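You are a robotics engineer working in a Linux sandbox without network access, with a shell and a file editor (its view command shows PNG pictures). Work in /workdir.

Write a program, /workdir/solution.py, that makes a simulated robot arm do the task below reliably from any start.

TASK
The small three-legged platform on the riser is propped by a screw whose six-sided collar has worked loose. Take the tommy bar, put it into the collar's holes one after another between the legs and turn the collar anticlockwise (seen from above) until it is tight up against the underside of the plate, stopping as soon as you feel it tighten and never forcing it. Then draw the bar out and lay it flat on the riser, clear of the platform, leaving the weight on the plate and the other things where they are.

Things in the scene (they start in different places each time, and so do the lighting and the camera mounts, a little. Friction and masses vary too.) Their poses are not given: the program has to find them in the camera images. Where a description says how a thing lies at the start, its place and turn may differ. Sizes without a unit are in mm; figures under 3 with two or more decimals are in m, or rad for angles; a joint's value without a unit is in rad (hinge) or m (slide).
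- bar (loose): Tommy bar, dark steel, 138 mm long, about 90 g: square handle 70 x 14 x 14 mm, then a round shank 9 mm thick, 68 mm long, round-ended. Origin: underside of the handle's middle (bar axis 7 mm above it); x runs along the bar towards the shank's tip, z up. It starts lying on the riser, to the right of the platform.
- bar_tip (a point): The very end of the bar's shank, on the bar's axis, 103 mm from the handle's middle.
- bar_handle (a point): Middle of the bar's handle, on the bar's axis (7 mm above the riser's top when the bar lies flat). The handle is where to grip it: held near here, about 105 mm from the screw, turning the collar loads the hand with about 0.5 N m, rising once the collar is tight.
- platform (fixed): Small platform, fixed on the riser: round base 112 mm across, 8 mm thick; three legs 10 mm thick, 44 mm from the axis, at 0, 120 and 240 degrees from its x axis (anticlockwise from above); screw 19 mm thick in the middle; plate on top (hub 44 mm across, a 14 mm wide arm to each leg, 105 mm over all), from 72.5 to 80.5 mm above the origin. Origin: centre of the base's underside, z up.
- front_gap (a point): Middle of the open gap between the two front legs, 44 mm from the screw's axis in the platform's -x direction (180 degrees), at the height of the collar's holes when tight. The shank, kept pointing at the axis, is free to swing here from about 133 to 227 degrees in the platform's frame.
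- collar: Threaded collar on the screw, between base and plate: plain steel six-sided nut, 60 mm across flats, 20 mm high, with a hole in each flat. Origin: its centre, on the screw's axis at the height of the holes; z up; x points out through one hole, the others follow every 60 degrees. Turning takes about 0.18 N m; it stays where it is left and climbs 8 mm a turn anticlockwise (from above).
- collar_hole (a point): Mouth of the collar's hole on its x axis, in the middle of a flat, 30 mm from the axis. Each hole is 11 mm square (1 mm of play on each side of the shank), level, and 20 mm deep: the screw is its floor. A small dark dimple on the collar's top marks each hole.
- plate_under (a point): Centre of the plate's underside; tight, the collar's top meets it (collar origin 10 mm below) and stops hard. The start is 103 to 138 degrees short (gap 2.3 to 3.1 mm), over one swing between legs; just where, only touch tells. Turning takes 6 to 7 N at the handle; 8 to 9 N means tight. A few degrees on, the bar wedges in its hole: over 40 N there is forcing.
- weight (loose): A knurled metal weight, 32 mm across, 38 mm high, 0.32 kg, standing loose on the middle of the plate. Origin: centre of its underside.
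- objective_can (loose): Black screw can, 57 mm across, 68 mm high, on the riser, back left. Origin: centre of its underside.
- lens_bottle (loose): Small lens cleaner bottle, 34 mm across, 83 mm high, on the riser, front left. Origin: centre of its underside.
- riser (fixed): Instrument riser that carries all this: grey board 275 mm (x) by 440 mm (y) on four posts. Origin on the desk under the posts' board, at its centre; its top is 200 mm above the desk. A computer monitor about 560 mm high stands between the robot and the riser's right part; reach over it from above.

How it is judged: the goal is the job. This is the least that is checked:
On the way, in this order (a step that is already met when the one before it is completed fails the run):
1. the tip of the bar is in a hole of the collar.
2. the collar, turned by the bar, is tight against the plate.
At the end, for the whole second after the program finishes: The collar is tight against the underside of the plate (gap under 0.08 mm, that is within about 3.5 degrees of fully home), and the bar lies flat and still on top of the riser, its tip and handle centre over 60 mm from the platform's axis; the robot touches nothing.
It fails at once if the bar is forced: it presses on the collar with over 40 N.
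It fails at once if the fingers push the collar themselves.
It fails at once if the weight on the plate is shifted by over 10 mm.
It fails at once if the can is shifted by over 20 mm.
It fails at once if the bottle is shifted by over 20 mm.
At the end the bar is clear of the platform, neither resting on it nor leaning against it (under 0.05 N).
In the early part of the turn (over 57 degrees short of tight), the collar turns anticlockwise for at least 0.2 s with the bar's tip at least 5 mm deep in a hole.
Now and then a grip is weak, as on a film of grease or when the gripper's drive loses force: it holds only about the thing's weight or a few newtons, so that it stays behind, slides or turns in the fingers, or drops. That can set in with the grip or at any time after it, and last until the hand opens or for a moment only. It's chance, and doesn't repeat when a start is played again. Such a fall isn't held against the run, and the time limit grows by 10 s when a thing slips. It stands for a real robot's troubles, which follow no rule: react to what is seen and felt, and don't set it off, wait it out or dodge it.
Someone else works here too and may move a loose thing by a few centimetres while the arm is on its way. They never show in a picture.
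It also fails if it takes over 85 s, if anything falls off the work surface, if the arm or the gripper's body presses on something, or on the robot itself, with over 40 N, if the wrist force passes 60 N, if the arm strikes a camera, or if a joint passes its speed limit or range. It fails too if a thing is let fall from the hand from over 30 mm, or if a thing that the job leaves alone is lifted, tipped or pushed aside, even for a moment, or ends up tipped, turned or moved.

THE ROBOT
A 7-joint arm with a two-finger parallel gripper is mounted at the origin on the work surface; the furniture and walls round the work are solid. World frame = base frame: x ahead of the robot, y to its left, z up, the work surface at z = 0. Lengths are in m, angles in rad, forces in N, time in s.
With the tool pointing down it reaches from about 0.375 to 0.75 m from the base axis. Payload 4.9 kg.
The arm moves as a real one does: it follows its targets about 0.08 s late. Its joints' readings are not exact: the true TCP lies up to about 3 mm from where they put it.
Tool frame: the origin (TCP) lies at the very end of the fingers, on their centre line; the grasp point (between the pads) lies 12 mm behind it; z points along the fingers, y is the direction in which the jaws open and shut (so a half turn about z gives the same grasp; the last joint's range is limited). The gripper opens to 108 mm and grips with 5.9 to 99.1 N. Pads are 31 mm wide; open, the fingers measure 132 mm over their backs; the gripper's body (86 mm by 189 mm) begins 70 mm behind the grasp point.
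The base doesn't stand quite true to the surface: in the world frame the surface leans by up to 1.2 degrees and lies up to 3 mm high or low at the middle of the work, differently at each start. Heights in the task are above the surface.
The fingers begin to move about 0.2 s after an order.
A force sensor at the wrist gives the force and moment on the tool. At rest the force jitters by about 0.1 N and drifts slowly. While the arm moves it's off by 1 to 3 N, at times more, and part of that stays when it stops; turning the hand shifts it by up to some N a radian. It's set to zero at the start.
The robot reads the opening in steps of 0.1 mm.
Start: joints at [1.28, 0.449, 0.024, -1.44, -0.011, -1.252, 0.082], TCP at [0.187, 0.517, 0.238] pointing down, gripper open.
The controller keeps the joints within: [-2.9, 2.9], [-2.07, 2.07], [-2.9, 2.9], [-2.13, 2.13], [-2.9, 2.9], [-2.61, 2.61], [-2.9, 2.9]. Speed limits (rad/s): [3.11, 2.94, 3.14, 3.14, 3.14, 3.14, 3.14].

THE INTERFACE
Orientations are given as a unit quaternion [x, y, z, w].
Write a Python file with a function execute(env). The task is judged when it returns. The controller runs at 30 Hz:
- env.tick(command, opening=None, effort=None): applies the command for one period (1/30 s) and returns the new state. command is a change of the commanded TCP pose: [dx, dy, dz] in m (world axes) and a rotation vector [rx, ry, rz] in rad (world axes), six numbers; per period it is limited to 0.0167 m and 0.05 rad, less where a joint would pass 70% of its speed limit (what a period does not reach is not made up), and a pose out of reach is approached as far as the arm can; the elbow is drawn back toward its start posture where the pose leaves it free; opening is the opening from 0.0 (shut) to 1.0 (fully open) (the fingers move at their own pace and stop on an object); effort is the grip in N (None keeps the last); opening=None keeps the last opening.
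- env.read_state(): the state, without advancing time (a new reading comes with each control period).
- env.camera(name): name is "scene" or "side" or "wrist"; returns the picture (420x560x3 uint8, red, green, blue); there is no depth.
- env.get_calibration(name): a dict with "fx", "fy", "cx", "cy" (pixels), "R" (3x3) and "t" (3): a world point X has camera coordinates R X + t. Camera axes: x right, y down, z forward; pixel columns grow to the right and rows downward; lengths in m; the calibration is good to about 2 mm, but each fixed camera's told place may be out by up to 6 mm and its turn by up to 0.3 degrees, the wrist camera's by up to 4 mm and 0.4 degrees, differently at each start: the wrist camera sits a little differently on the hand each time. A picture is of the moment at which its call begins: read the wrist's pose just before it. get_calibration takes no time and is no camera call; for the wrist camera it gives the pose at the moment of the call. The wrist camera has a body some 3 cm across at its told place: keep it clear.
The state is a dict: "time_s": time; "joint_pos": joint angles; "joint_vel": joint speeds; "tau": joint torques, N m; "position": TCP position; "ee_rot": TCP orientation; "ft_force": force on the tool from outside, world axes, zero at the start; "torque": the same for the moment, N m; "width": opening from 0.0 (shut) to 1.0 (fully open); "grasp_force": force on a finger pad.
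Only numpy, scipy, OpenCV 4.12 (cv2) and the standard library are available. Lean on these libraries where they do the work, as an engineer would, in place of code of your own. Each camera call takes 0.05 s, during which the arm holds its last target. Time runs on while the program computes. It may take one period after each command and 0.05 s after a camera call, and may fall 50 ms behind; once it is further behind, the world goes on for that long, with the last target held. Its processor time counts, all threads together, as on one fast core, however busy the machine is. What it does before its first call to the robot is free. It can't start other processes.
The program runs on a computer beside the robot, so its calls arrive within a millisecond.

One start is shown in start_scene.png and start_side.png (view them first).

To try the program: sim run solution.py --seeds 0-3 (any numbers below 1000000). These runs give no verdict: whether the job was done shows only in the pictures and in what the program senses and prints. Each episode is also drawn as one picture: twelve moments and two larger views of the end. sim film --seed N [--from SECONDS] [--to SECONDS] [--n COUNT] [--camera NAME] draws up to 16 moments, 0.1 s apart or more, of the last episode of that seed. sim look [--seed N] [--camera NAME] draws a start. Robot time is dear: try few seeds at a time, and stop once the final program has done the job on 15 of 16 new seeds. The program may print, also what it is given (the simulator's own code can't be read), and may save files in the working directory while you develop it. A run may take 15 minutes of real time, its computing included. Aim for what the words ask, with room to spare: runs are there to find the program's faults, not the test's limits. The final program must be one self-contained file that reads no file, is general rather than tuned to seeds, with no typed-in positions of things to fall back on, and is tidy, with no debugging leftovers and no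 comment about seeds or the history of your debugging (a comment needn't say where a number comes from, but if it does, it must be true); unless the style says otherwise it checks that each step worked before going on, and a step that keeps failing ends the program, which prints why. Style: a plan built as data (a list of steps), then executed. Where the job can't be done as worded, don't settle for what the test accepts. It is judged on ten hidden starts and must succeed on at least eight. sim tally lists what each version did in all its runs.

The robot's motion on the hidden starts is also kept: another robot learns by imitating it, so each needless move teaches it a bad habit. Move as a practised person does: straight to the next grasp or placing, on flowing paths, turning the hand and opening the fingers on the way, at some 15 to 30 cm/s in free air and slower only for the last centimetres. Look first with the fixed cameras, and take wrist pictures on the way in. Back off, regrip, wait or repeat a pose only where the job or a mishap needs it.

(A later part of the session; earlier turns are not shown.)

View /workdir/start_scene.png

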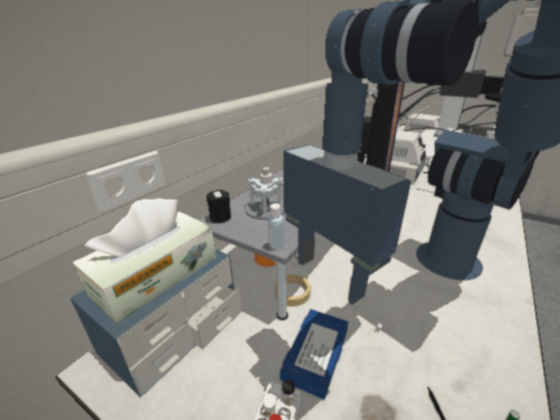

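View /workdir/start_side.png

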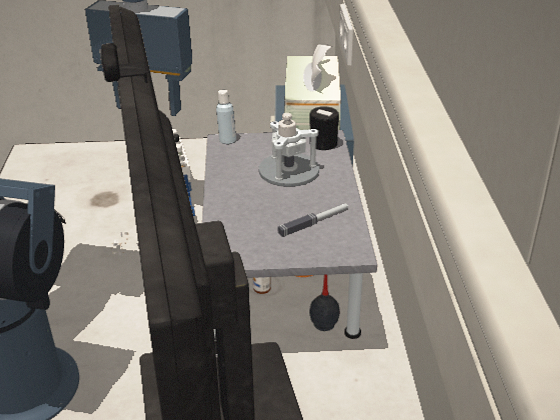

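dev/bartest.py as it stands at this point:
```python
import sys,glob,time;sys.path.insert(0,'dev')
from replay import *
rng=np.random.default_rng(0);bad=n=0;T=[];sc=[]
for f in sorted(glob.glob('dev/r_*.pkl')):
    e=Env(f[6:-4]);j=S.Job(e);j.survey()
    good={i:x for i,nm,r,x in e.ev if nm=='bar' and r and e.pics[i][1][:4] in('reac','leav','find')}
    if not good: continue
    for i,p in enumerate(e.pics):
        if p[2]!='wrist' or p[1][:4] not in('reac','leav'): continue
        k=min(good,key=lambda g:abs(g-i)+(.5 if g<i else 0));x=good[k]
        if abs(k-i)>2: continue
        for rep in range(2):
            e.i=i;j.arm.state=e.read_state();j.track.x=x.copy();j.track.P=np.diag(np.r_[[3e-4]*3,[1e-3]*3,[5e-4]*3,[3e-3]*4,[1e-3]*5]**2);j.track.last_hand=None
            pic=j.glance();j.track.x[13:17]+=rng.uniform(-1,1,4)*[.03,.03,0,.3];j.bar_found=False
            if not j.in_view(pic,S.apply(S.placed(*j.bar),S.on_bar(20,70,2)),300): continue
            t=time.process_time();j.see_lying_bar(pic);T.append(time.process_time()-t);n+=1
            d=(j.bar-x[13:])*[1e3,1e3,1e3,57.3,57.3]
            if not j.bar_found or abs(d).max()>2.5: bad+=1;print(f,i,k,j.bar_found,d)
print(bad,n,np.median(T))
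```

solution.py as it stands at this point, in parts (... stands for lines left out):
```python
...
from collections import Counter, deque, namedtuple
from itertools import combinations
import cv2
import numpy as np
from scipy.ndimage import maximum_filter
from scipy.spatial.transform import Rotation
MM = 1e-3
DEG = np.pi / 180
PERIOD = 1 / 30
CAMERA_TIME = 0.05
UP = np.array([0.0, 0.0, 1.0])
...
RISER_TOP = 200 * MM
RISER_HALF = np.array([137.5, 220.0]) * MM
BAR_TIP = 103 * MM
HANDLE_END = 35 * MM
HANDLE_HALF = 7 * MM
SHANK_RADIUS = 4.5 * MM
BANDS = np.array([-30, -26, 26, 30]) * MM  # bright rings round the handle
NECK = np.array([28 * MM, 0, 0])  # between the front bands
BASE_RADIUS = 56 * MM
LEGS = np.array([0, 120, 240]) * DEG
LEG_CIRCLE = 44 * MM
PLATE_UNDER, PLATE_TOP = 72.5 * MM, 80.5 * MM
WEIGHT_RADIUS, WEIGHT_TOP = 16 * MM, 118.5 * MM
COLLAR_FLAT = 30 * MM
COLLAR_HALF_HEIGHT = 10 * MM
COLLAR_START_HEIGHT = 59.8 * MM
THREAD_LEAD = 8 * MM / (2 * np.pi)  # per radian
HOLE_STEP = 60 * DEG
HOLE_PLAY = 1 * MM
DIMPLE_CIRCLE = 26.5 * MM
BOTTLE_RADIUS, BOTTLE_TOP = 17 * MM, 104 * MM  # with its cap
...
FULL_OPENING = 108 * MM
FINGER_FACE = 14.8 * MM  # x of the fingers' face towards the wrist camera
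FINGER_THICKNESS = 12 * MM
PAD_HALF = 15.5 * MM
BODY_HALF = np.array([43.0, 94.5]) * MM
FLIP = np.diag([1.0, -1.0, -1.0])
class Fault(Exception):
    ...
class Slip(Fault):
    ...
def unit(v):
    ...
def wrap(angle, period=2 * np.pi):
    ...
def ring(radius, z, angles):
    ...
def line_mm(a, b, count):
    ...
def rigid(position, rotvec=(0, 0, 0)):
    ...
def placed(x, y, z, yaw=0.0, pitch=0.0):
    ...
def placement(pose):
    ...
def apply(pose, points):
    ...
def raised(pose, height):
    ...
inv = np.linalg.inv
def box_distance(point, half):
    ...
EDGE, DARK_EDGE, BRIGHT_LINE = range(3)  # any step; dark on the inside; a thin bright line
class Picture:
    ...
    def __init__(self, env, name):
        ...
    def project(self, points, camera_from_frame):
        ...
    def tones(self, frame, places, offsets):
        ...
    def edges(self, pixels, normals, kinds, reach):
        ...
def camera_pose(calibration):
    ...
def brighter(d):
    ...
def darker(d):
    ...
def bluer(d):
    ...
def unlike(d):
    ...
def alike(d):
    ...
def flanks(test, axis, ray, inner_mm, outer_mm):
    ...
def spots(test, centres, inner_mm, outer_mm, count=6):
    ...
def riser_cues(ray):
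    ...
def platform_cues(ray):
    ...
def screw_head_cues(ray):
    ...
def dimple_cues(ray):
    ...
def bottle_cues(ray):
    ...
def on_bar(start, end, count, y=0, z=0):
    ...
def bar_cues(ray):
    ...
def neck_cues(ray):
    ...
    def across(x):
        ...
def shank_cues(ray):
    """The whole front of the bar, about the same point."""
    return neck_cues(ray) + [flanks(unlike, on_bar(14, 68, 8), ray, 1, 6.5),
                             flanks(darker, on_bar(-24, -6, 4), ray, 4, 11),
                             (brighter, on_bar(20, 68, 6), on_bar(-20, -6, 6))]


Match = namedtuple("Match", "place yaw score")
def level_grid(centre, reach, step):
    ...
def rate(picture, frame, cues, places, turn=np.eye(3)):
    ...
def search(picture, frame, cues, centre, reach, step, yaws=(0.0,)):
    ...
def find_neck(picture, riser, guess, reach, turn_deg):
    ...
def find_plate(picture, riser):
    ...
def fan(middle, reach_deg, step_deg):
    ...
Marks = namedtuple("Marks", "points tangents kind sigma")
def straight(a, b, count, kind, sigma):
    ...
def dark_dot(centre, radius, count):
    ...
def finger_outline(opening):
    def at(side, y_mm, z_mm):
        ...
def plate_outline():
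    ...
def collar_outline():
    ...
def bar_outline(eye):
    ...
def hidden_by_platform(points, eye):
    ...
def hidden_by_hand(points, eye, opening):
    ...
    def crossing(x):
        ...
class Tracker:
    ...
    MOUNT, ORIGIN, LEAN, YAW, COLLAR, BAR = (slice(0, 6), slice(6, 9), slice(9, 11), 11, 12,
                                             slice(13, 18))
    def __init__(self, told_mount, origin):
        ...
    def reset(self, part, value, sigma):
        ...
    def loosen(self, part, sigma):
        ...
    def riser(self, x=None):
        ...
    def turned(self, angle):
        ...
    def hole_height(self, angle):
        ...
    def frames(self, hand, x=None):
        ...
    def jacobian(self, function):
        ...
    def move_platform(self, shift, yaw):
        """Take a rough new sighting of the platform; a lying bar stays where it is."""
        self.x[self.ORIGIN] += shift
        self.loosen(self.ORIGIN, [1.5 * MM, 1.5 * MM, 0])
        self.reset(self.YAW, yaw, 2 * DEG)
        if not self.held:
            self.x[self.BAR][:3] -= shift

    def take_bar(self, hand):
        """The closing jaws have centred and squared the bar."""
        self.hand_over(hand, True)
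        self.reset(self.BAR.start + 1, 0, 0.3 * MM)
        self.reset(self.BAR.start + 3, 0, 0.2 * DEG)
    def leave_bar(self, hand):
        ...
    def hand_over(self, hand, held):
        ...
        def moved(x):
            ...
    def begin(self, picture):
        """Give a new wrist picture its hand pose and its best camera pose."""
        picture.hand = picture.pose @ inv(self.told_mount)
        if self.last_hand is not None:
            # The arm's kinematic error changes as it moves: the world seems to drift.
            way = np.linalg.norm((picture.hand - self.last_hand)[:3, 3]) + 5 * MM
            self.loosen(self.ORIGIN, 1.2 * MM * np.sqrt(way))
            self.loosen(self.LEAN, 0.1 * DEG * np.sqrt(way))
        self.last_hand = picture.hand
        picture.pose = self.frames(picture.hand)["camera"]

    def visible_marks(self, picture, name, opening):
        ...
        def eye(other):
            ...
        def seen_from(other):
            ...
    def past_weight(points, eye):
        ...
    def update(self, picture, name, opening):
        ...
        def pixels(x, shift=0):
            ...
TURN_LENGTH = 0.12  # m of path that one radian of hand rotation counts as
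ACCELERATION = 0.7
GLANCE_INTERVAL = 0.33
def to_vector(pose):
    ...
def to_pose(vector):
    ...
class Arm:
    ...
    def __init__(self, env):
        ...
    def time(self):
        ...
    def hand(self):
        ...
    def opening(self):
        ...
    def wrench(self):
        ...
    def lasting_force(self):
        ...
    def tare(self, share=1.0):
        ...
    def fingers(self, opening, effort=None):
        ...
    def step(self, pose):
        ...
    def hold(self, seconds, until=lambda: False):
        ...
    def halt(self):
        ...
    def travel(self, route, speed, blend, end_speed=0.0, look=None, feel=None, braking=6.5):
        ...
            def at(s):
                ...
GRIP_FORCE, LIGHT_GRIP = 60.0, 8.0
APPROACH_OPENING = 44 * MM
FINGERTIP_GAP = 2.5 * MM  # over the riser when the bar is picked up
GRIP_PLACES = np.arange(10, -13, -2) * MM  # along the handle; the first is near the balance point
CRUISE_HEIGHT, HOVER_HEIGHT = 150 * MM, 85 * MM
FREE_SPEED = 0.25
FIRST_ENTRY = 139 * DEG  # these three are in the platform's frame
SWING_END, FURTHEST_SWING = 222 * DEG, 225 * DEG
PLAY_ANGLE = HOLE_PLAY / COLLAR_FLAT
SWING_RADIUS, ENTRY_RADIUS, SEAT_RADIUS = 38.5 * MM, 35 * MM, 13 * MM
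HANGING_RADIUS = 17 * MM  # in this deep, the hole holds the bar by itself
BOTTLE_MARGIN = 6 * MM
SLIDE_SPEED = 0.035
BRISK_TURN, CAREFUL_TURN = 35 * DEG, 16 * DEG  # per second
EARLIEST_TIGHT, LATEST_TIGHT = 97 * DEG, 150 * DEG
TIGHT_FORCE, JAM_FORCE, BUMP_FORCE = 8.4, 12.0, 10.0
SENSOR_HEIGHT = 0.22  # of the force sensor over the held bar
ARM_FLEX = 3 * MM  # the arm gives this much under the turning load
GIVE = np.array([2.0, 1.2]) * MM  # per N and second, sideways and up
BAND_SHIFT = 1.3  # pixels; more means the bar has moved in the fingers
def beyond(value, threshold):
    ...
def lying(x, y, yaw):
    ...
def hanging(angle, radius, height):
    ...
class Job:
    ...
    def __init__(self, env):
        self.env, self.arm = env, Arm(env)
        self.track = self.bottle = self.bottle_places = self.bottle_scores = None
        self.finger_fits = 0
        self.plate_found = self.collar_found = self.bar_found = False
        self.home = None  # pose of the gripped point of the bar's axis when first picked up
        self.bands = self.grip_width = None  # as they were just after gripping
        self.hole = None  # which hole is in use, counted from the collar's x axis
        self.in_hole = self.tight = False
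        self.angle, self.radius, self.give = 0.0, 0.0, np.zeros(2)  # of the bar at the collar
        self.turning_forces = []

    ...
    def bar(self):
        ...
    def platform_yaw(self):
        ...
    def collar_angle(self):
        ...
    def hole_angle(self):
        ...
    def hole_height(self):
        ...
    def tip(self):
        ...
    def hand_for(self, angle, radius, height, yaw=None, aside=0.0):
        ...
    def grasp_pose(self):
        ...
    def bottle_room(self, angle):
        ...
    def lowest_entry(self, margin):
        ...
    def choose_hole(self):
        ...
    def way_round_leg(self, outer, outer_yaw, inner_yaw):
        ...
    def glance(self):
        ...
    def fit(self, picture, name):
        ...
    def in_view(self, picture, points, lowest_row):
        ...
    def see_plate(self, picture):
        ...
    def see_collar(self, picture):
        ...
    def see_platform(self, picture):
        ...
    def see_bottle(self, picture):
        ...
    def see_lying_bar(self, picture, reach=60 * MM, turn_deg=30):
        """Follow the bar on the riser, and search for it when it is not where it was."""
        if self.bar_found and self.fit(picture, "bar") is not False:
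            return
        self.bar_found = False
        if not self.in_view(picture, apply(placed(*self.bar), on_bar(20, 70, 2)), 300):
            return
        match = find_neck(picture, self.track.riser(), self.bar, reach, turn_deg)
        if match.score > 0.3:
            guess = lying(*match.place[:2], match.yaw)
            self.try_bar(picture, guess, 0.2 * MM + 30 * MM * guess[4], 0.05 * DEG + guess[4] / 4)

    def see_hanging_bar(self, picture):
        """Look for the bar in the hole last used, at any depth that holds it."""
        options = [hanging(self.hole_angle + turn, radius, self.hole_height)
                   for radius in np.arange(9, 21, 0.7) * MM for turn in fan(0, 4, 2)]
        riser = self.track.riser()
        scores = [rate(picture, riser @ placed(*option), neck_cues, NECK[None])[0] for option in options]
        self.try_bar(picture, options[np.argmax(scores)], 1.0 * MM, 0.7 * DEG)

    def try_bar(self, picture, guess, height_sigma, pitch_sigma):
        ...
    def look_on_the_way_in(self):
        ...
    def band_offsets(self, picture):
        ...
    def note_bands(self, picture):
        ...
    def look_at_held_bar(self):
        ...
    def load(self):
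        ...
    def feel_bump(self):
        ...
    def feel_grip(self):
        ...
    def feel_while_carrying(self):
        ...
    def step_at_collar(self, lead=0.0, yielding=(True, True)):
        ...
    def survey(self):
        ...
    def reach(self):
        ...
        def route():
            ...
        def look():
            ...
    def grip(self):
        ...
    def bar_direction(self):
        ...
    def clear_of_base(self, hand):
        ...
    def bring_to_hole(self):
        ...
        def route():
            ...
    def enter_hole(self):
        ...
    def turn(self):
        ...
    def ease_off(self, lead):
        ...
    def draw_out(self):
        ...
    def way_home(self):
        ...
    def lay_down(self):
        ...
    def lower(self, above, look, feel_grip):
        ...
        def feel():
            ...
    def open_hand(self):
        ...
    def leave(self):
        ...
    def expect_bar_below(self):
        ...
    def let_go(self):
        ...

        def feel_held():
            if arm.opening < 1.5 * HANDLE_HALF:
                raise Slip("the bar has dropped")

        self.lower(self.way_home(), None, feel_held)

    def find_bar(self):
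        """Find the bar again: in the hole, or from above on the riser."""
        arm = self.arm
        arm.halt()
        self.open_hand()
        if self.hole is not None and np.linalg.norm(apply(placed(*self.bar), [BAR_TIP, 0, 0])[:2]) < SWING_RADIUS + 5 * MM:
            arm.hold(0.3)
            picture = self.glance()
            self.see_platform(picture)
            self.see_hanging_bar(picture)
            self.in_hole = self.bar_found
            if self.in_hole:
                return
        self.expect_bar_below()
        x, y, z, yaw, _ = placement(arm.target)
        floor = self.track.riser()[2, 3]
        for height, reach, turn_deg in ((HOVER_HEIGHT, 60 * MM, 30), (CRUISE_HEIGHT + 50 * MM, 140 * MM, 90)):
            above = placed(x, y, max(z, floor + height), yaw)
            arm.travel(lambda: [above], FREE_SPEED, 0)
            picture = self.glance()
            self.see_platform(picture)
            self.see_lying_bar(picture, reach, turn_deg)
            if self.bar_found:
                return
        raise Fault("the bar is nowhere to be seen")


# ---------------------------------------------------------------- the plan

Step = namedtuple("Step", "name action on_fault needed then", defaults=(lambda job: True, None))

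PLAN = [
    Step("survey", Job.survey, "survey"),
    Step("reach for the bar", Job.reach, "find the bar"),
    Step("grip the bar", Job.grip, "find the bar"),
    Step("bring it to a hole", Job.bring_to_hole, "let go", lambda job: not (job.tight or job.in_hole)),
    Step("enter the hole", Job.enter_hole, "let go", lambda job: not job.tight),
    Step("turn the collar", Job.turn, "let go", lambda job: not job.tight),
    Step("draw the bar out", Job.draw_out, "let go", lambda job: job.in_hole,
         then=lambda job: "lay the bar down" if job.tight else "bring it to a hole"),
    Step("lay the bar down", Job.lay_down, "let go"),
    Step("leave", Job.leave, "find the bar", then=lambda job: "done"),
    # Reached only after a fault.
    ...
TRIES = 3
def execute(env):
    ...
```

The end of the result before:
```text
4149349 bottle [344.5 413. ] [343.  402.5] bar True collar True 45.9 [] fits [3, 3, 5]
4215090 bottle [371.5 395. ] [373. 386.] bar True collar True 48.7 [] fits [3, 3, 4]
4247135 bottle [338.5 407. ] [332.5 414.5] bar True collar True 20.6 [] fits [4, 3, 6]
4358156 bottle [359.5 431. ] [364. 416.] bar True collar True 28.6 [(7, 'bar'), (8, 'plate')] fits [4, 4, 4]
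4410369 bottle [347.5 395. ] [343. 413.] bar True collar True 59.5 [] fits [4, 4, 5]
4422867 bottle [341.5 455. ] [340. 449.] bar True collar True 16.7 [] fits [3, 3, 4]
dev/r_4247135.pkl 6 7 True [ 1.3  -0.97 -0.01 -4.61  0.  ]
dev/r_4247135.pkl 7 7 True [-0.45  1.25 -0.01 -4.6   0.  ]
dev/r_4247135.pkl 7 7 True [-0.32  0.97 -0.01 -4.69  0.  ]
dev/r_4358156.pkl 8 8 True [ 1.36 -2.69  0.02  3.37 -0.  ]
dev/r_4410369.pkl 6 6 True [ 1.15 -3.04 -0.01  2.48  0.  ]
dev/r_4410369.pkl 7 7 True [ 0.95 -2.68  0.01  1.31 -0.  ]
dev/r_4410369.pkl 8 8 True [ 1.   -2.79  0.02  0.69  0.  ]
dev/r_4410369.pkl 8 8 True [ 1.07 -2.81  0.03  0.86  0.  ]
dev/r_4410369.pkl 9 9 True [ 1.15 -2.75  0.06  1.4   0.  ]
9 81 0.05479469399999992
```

```bash
cd /workdir; python3 - <<'E'
s=open('solution.py').read()
a="""flanks(unlike, on_bar(14, 68, 8), ray, 1, 6.5),
"""
assert a in s
s=s.replace(a,a+"""                             flanks(brighter, on_bar(14, 68, 8), ray, 0.5, 4.5),
""")
open('solution.py','w').write(s)
t=open('dev/bartest.py').read()
t=t.replace("j.bar_found,d)","j.bar_found,d);ims.append(draw(j,pic,p[4],x))").replace("rng=","""ims=[]
def draw(j,pic,im,x):
    im=cv2.resize(im[:,:,::-1],None,fx=3,fy=3,interpolation=cv2.INTER_CUBIC)
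    for b,c in ((x[13:],(0,0,255)),(j.bar,(0,255,0))):
        uv=pic.project(np.vstack([S.on_bar(-35,103,24)]),S.inv(pic.pose)@j.track.riser()@S.placed(*b))*3+1
        for q in uv: cv2.circle(im,tuple(int(a) for a in q),2,c,-1)
    c=uv.mean(0).astype(int);return cv2.getRectSubPix(im,(240,800),tuple(map(float,c)))
rng=""")+"if ims: cv2.imwrite('dev/b.png',np.hstack(ims[:9]))\n"
open('dev/bartest.py','w').write(t)
E
OMP_NUM_THREADS=1 python3 dev/bartest.py
```

View /workdir/dev/b.png

```text
dev/r_4247135.pkl 6 7 True [ 1.69 -1.9  -0.01 -3.67  0.  ]
dev/r_4410369.pkl 6 6 True [ 1.15 -3.04 -0.01  2.48  0.  ]
dev/r_4410369.pkl 7 7 True [ 0.95 -2.68  0.01  1.31 -0.  ]
dev/r_4410369.pkl 7 7 True [ 1.04 -2.89  0.01  1.56  0.  ]
dev/r_4410369.pkl 8 8 True [ 1.08 -2.99  0.02  1.18  0.  ]
dev/r_4410369.pkl 8 8 True [ 1.13 -3.04  0.02  1.26  0.  ]
dev/r_4410369.pkl 9 9 True [ 1.13 -2.68  0.06  1.35  0.  ]
dev/r_4410369.pkl 9 9 True [ 1.07 -2.58  0.05  1.33  0.  ]
8 81 0.05919928799999985
```

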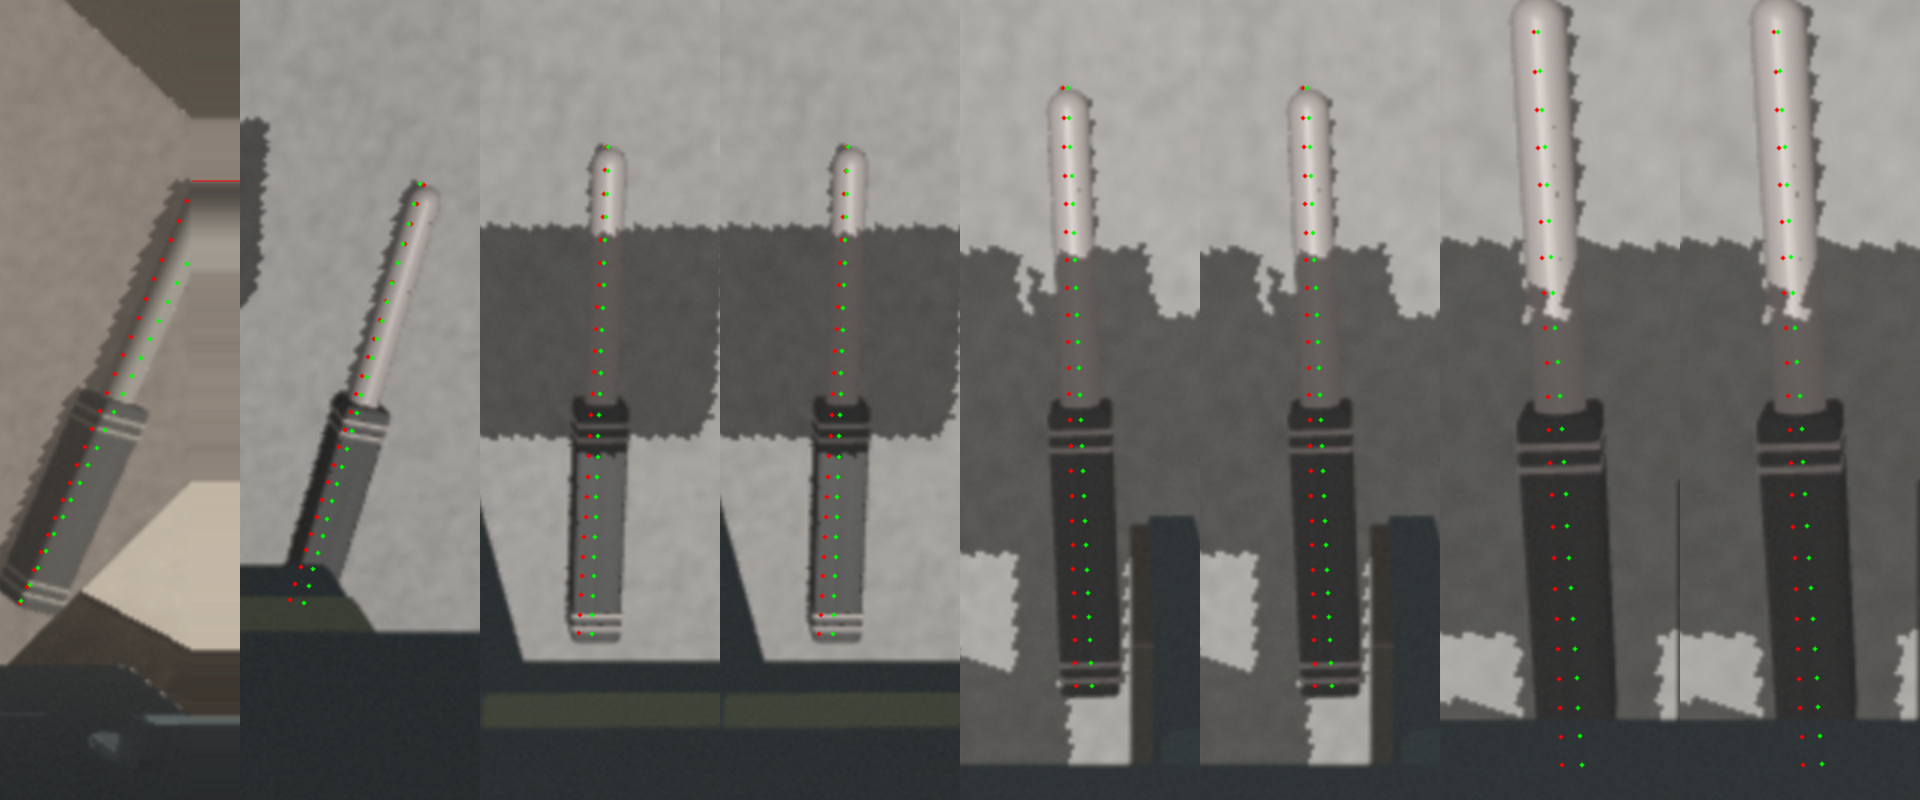

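```bash
cd /workdir; python3 - <<'E'
s=open('solution.py').read()
def rep(a,b):
    global s
    assert s.count(a)==1,(a,s.count(a));s=s.replace(a,b)
def between(a,b,new):
    global s
    i=s.index(a);j=s.index(b,i);s=s[:i]+new+s[j:]
rep("""        self.last_hand = picture.hand
""","""        if not self.held:
            # Shadows beside the bar can mislead one picture: let the next overrule it sideways.
            yaw = self.x[self.BAR][3]
            aside = np.r_[ring(MM, 0, yaw + np.pi / 2), 0, 0]
            self.P[self.BAR, self.BAR] += np.outer(aside, aside)
            self.loosen(self.BAR.start + 3, 0.8 * DEG)
        self.last_hand = picture.hand
""")
between("    def find_bar(self):","\n\n# ---------------------------------------------------------------- the plan",'''    def find_bar(self):
        """Find the bar again: in the hole, between the fingers, or from above on the riser."""
        arm = self.arm
        arm.halt()
        gripped_air = not self.track.held and arm.opening < 1.5 * HANDLE_HALF
        self.open_hand()
        arm.hold(0.15)
        picture = self.glance()
        self.see_platform(picture)
        tip = apply(placed(*self.bar), [BAR_TIP, 0, 0])
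        if np.hypot(*tip[:2]) < SWING_RADIUS and tip[2] > self.hole_height / 2 and not gripped_air:
            self.see_hanging_bar(picture)
            self.in_hole = self.bar_found
            if self.in_hole:
                return
        self.expect_bar_below()
        self.see_lying_bar(picture)
        _, aside, _, turn, _ = placement(inv(arm.target) @ self.grasp_pose())
        if self.bar_found and abs(aside) < 8 * MM and abs(turn) < 10 * DEG:
            return
        x, y, z, yaw, _ = placement(arm.target)
        floor = self.track.riser()[2, 3]
        for height, reach, turn_deg in ((HOVER_HEIGHT, 60 * MM, 30), (CRUISE_HEIGHT + 50 * MM, 140 * MM, 90)):
            above = placed(x, y, max(z, floor + height), yaw)
            arm.travel(lambda: [above], FREE_SPEED, 0)
            picture = self.glance()
            self.see_platform(picture)
            self.see_lying_bar(picture, reach, turn_deg)
            if self.bar_found:
                return
        raise Fault("the bar is nowhere to be seen")
''')
rep("""        self.try_bar(picture, options[np.argmax(scores)], 1.0 * MM, 0.7 * DEG)
""","""        self.bar_found = False
        if max(scores) > 0.35:
            self.try_bar(picture, options[np.argmax(scores)], 1.0 * MM, 0.7 * DEG)
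""")
open('solution.py','w').write(s)
E
python3 dev/replay.py; sim run dev/rec.py --seeds 6-13 | tee dev/last.log | grep -v 'drawn'
```

```text
4149349 bottle [344.5 413. ] [343.  402.5] bar True collar True 45.9 [] fits [3, 3, 5]
4215090 bottle [371.5 395. ] [373. 386.] bar True collar True 48.7 [] fits [3, 3, 4]
4247135 bottle [338.5 407. ] [332.5 414.5] bar True collar True 20.6 [] fits [4, 3, 6]
4358156 bottle [359.5 431. ] [364. 416.] bar True collar True 28.6 [(7, 'bar'), (8, 'plate')] fits [4, 4, 4]
4410369 bottle [347.5 395. ] [343. 413.] bar True collar True 59.6 [] fits [4, 4, 5]
4422867 bottle [341.5 455. ] [340. 449.] bar True collar True 16.8 [] fits [3, 3, 4]
seed 6: ran (36.48 s, 0.67 s of it while the program computed)
  peaks (forces smoothed over 0.04 s; joint_speed as a share of its limit): {'wrist_N': 27.48, 'joint_speed': 0.55}
  printed:
      0.0 survey 
      3.4 reach  plat [489. 312. 205.] yaw 0 bottle [388. 415.] bar [ -70.5 -207.5    7.    36.7    0. ]
      3.9 grip   [-10.   -0.    4.1   0.   -0. ]
      5.6 bring  hole 175 room 56
      6.3 enter  max [0.7 0.1 0.6] give [0. 0.]
      8.1 turn   med 7.1 max [1.5 7.2 1.9] turned 46
      8.3 draw   max [1.4 0.4 0.3] give [ 0.  -0.1] collar-bar 1.4 found False
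    8.3 s, draw the bar out: the grip has gone weak
      9.5 let    maxF [2.6 0.2 1. ]
      9.8 find   
     11.1 reach  plat [490. 312. 205.] yaw 0 bottle [388. 415.] bar [-104.7  -82.6    8.2   40.8    3. ]
     11.6 grip   [-10.2  -0.    3.7  -0.    0.1]
     13.2 bring  hole 159 room 24
     13.9 enter  max [0.4 0.2 0.7] give [0. 0.]
     16.4 turn   med 0.0 max [1.5 0.3 1.2] turned 105
    16.4 s, turn the collar: the bar swings without turning the collar
     17.5 let    maxF [1.5 0.3 1.5]
     18.4 find   
     19.4 reach  plat [489. 312. 205.] yaw 0 bottle [388. 415.] bar [-100.3  -91.1    9.1   53.2    2.6]
     19.9 grip   [-9.9 -0.1  4.2 -0.  -0. ]
     21.5 bring  hole 160 room 24
    21.5 s, bring it to a hole: the bar has moved in the fingers
     24.0 let    maxF [ 5.1  3.7 27.8]
     24.2 find   
     24.5 reach  plat [490. 313. 206.] yaw 0 bottle [388. 415.] bar [ -70.9 -207.5    7.    36.4    0. ]
     25.0 grip   [-10.2  -0.1   4.3  -0.   -0. ]
     26.7 bring  hole 160 room 25
     27.4 enter  max [0.8 0.5 3.2] give [-0.  -0.5]
     30.7 turn   med 6.7 max [2.  6.9 3.7] turned 151
    30.7 s, turn the collar: the collar has not tightened where it should
     31.6 let    maxF [2.4 1.7 6.5]
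     31.8 find   
     32.7 reach  plat [489. 313. 205.] yaw 0 bottle [388. 415.] bar [-121.8  -55.     8.5   23.2    2.6]
     33.2 grip   [-9.9 -0.   4.1 -0.   0. ]
     34.1 bring  hole 206 room 118
     34.8 enter  max [0.7 0.1 0.9] give [0. 0.]
     35.1 turn   med -0.0 max [0.6 0.2 0.5] turned 151
    35.1 s, turn the collar: the collar has not tightened where it should
    Giving up: 'turn the collar' has failed 3 times.
    key 4308590 bands max 1.89 misfits [(19, 'bar'), (42, 'collar')]
seed 7: ran (18.72 s, 0.25 s of it while the program computed)
  peaks (forces smoothed over 0.04 s; joint_speed as a share of its limit): {'wrist_N': 9.44, 'joint_speed': 0.55}
  printed:
      0.0 survey 
      3.4 reach  plat [498. 299. 206.] yaw -3 bottle [328. 431.] bar [ -63.2 -183.     7.    33.4   -0. ]
      3.9 grip   [-10.1  -0.    4.   -0.   -0.1]
      5.8 bring  hole 142 room 26
      6.5 enter  max [0.7 0.1 0.4] give [0. 0.]
      9.4 turn   med 7.0 max [2.6 7.4 1.7] turned 78
      9.9 draw   max [1.9 0.3 0.4] give [ 0. -0.] collar-bar -0.0 found True
     11.3 bring  hole 159 room 39
     12.0 enter  max [0.6 0.2 0.4] give [0. 0.]
     14.0 turn   med 6.8 max [ 1.3 10.2  1.8] turned 112 TIGHT
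     14.6 draw   max [0.9 0.6 0.5] give [ 0.  -0.1] collar-bar -0.8 found True
     16.5 lay    maxF [2.1 1.2 3.1]
     17.3 leave  
    Done: the collar tightened after 107 degrees and the bar lies on the riser.
    key 4291396 bands max 0.14 misfits []
seed 8: ran (37.22 s, 0.58 s of it while the program computed)
  peaks (forces smoothed over 0.04 s; joint_speed as a share of its limit): {'wrist_N': 9.07, 'joint_speed': 0.56}; upsets: ['bar was moved 16 mm at 2.5 s']
  printed:
      0.0 survey 
      3.7 reach  plat [485. 320. 203.] yaw 10 bottle [331. 439.] bar [ -52.6 -247.9    7.    18.3   -0. ]
      4.2 grip   [-10.1   0.1   4.3   0.1  -0. ]
      6.0 bring  hole 159 room 55
      6.7 enter  max [0.5 0.4 1.2] give [0. 0.]
      9.0 turn   med 6.8 max [2.8 7.  1.8] turned 61
      9.6 draw   max [1.4 0.3 0.8] give [ 0.  -0.1] collar-bar 1.3 found True
     10.8 bring  hole 160 room 57
     11.5 enter  max [0.8 0.1 0.7] give [0. 0.]
     12.3 turn   med 3.5 max [1.4 7.2 1. ] turned 71
    12.3 s, turn the collar: the fingers have lost the handle's flats
     13.2 let    maxF [1.4 2.1 1.6]
     13.4 find   
     13.6 reach  plat [486. 322. 203.] yaw 10 bottle [331. 439.] bar [-114.2    0.    48.1   -0.7    8.2]
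     14.8 grip   [-114.2    0.    48.1   -0.7    8.2]
    14.8 s, grip the bar: the fingers have not closed on the handle
     16.2 find   
     17.1 reach  plat [486. 322. 203.] yaw 10 bottle [331. 439.] bar [-133.6    8.4    8.5   -4.7    2.8]
     17.6 grip   [-10.1   0.1   4.    0.1   0. ]
     18.5 bring  hole 168 room 74
     19.2 enter  max [0.9 0.1 1. ] give [0. 0.]
     20.0 turn   med 4.9 max [1.1 7.2 1.4] turned 82
    20.0 s, turn the collar: the fingers have lost the handle's flats
     21.0 let    maxF [1.  1.8 1.1]
     21.3 find   
     21.4 reach  plat [486. 322. 203.] yaw 10 bottle [331. 439.] bar [-112.3  -22.5   47.5   10.6    8.6]
     22.6 grip   [-112.3  -22.5   47.5   10.6    8.6]
    22.6 s, grip the bar: the fingers have not closed on the handle
     23.2 find   
     24.2 reach  plat [486. 322. 203.] yaw 10 bottle [331. 439.] bar [-132.   -24.8    8.3   13.3    2.6]
     24.7 grip   [-10.    0.1   4.2   0.    0. ]
     25.4 bring  hole 180 room 104
     26.1 enter  max [0.6 0.3 0.6] give [0. 0.]
     28.6 turn   med 6.7 max [2.  7.  1.5] turned 121
     29.2 draw   max [1.4 0.3 0.5] give [ 0. -0.] collar-bar 1.2 found True
     30.5 bring  hole 160 room 57
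     31.2 enter  max [0.5 0.1 0.8] give [0. 0.]
     32.1 turn   med 7.0 max [1.7 9.5 4.6] turned 127 TIGHT
     32.6 draw   max [1.1 1.3 3.8] give [ 0.1 -0.4] collar-bar 0.2 found True
     34.9 lay    maxF [1.7 1.3 1.6]
     35.7 leave  
    Done: the collar tightened after 124 degrees and the bar lies on the riser.
    key 4437815 bands max 0.03 misfits [(8, 'bar'), (25, 'bar'), (47, 'collar'), (47, 'collar')]
seed 9: ran (18.38 s, 0.27 s of it while the program computed)
  peaks (forces smoothed over 0.04 s; joint_speed as a share of its limit): {'wrist_N': 9.71, 'joint_speed': 0.56}; upsets: ['bar was moved 22 mm at 2.2 s']
  printed:
      0.0 survey 
      3.6 reach  plat [459. 314. 202.] yaw 9 bottle [364. 424.] bar [ -37.7 -246.8    7.    43.8   -0. ]
      4.1 grip   [-10.1   0.    4.2   0.   -0. ]
      5.8 bring  hole 168 room 68
      6.5 enter  max [1.1 0.3 0.6] give [0. 0.]
      8.6 turn   med 6.8 max [1.8 7.  2. ] turned 52
      9.2 draw   max [1.3 0.3 0.6] give [ 0.  -0.1] collar-bar 1.1 found True
     10.5 bring  hole 160 room 51
     11.2 enter  max [0.9 0.2 0.7] give [0. 0.]
     13.8 turn   med 7.0 max [ 1.5 10.4  2.1] turned 109 TIGHT
     14.4 draw   max [1.6 0.6 0.7] give [ 0.  -0.1] collar-bar 0.6 found True
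     16.1 lay    maxF [2.5 1.6 1.5]
     16.9 leave  
    Done: the collar tightened after 106 degrees and the bar lies on the riser.
    key 4423507 bands max 0.02 misfits [(8, 'plate'), (8, 'plate'), (23, 'plate'), (23, 'plate')]
seed 10: ran (22.67 s, 0.24 s of it while the program computed)
  peaks (forces smoothed over 0.04 s; joint_speed as a share of its limit): {'wrist_N': 10.55, 'joint_speed': 0.58}
  printed:
      0.0 survey 
      3.4 reach  plat [469. 212. 204.] yaw -5 bottle [375. 431.] bar [ -23.1 -124.4    7.    31.5    0. ]
      3.9 grip   [-10.   -0.1   4.4  -0.   -0. ]
      5.2 bring  hole 189 room 192
      5.9 enter  max [0.3 0.3 0.6] give [0. 0.]
      7.4 turn   med 6.8 max [2.  6.9 1.8] turned 31
      8.0 draw   max [1.2 1.7 0.5] give [-0.2 -0.1] collar-bar 1.1 found True
      9.3 bring  hole 160 room 125
     10.0 enter  max [0.4 0.1 0.6] give [0. 0.]
     12.3 turn   med 6.9 max [2.1 7.1 1.6] turned 91
     12.9 draw   max [0.7 1.2 0.8] give [-0.1 -0. ] collar-bar 0.7 found True
     14.2 bring  hole 160 room 124
     14.9 enter  max [0.7 0.1 0.8] give [0. 0.]
     18.1 turn   med 6.8 max [ 3.  11.5  1.7] turned 137 TIGHT
     18.7 draw   max [0.8 1.1 0.7] give [-0. -0.] collar-bar 0.4 found True
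     20.4 lay    maxF [3.7 1.3 1.4]
     21.2 leave  
    Done: the collar tightened after 133 degrees and the bar lies on the riser.
    key 4307066 bands max 0.08 misfits []
seed 11: ran (21.57 s, 0.25 s of it while the program computed)
  peaks (forces smoothed over 0.04 s; joint_speed as a share of its limit): {'wrist_N': 10.17, 'joint_speed': 0.56}
  printed:
      0.0 survey 
      3.4 reach  plat [437. 272. 198.] yaw -8 bottle [343. 439.] bar [ -24.5 -161.8    7.    34.     0. ]
      3.9 grip   [-10.4  -0.2   3.8  -0.1  -0.1]
      5.3 bring  hole 194 room 144
      6.0 enter  max [0.9 1.5 1.9] give [ 0.2 -0.1]
      7.3 turn   med 6.5 max [2.1 6.8 5.2] turned 26
      7.9 draw   max [0.9 2.  1.8] give [-0.1 -1.6] collar-bar -0.2 found True
      9.2 bring  hole 159 room 62
      9.9 enter  max [2.  0.1 6.3] give [ 0.  -1.5]
     12.2 turn   med 6.8 max [1.8 6.9 3.5] turned 86
     12.8 draw   max [1.1 1.2 1.1] give [-0.1 -2.1] collar-bar 0.2 found True
     14.1 bring  hole 159 room 63
     14.8 enter  max [1.8 0.4 4.7] give [-0.  -1.2]
     16.7 turn   med 6.6 max [ 2.3 10.3  5. ] turned 111 TIGHT
     17.2 draw   max [1.1 0.5 3.7] give [ 0.  -2.4] collar-bar -2.2 found True
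     19.3 lay    maxF [ 3.9  1.6 11.5]
     20.1 leave  
    Done: the collar tightened after 108 degrees and the bar lies on the riser.
    key 4305810 bands max 0.03 misfits [(5, 'plate'), (6, 'collar'), (7, 'plate'), (7, 'collar'), (12, 'plate'), (12, 'plate'), (13, 'plate'), (13, 'plate'), (16, 'plate'), (16, 'plate'), (21, 'plate'), (21, 'plate'), (26, 'collar'), (27, 'collar'), (27, 'collar')]
seed 12: ran (23.03 s, 0.37 s of it while the program computed)
  peaks (forces smoothed over 0.04 s; joint_speed as a share of its limit): {'wrist_N': 8.51, 'joint_speed': 0.57}
  printed:
      0.0 survey 
      3.3 reach  plat [466. 252. 205.] yaw -4 bottle [354. 412.] bar [ -14.5 -118.4    7.    24.3   -0. ]
      3.8 grip   [-2.1 -0.1  3.9  0.  -0.1]
      5.3 bring  hole 183 room 120
      6.0 enter  max [0.6 0.2 0.8] give [0. 0.]
      7.6 turn   med 6.7 max [2.2 6.9 1.5] turned 37
      8.2 draw   max [1.  1.4 1.1] give [0.1 0. ] collar-bar -0.1 found True
      9.5 bring  hole 158 room 60
     10.2 enter  max [0.5 0.1 0.6] give [0. 0.]
     12.6 turn   med 6.9 max [2.2 7.  1.6] turned 97
     13.2 draw   max [0.9 0.8 1. ] give [0. 0.] collar-bar -0.4 found True
     14.5 bring  hole 158 room 58
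     15.2 enter  max [0.4 0.1 0.5] give [0. 0.]
     18.4 turn   med 6.7 max [2.7 8.6 1.6] turned 137 TIGHT
     18.9 draw   max [1.  2.  0.9] give [0.7 0. ] collar-bar -3.5 found True
     20.8 lay    maxF [3.  1.3 4.2]
     21.6 leave  
    Done: the collar tightened after 130 degrees and the bar lies on the riser.
    key 4392474 bands max 0.73 misfits [(6, 'bar')]
seed 13: ran (22.15 s, 0.25 s of it while the program computed)
  peaks (forces smoothed over 0.04 s; joint_speed as a share of its limit): {'wrist_N': 9.39, 'joint_speed': 0.55}; upsets: ['bar was moved 32 mm at 1.8 s']
  printed:
      0.0 survey 
      3.6 reach  plat [454. 327. 204.] yaw -2 bottle [366. 439.] bar [  -4.5 -256.7    7.    25.1   -0. ]
      4.1 grip   [-10.    0.    4.1   0.   -0. ]
      5.8 bring  hole 191 room 95
      6.5 enter  max [0.7 0.2 0.6] give [0. 0.]
      7.9 turn   med 6.9 max [2.  7.  2.5] turned 29
      8.5 draw   max [0.7 0.2 0.4] give [ 0.  -0.1] collar-bar 0.5 found True
      9.8 bring  hole 159 room 31
     10.5 enter  max [0.7 0.1 0.7] give [0. 0.]
     12.8 turn   med 6.9 max [2.3 7.2 2. ] turned 89
     13.4 draw   max [1.  0.2 0.4] give [ 0.  -0.1] collar-bar 0.3 found True
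     14.7 bring  hole 159 room 30
     15.4 enter  max [0.8 0.1 0.7] give [0. 0.]
     17.0 turn   med 6.8 max [1.7 9.8 1.8] turned 109 TIGHT
     17.5 draw   max [0.6 0.9 0.9] give [ 0. -0.] collar-bar -1.0 found True
     19.9 lay    maxF [3.1 1.3 1.4]
     20.7 leave  
    Done: the collar tightened after 105 degrees and the bar lies on the riser.
    key 4379525 bands max 0.05 misfits []
8 run
```

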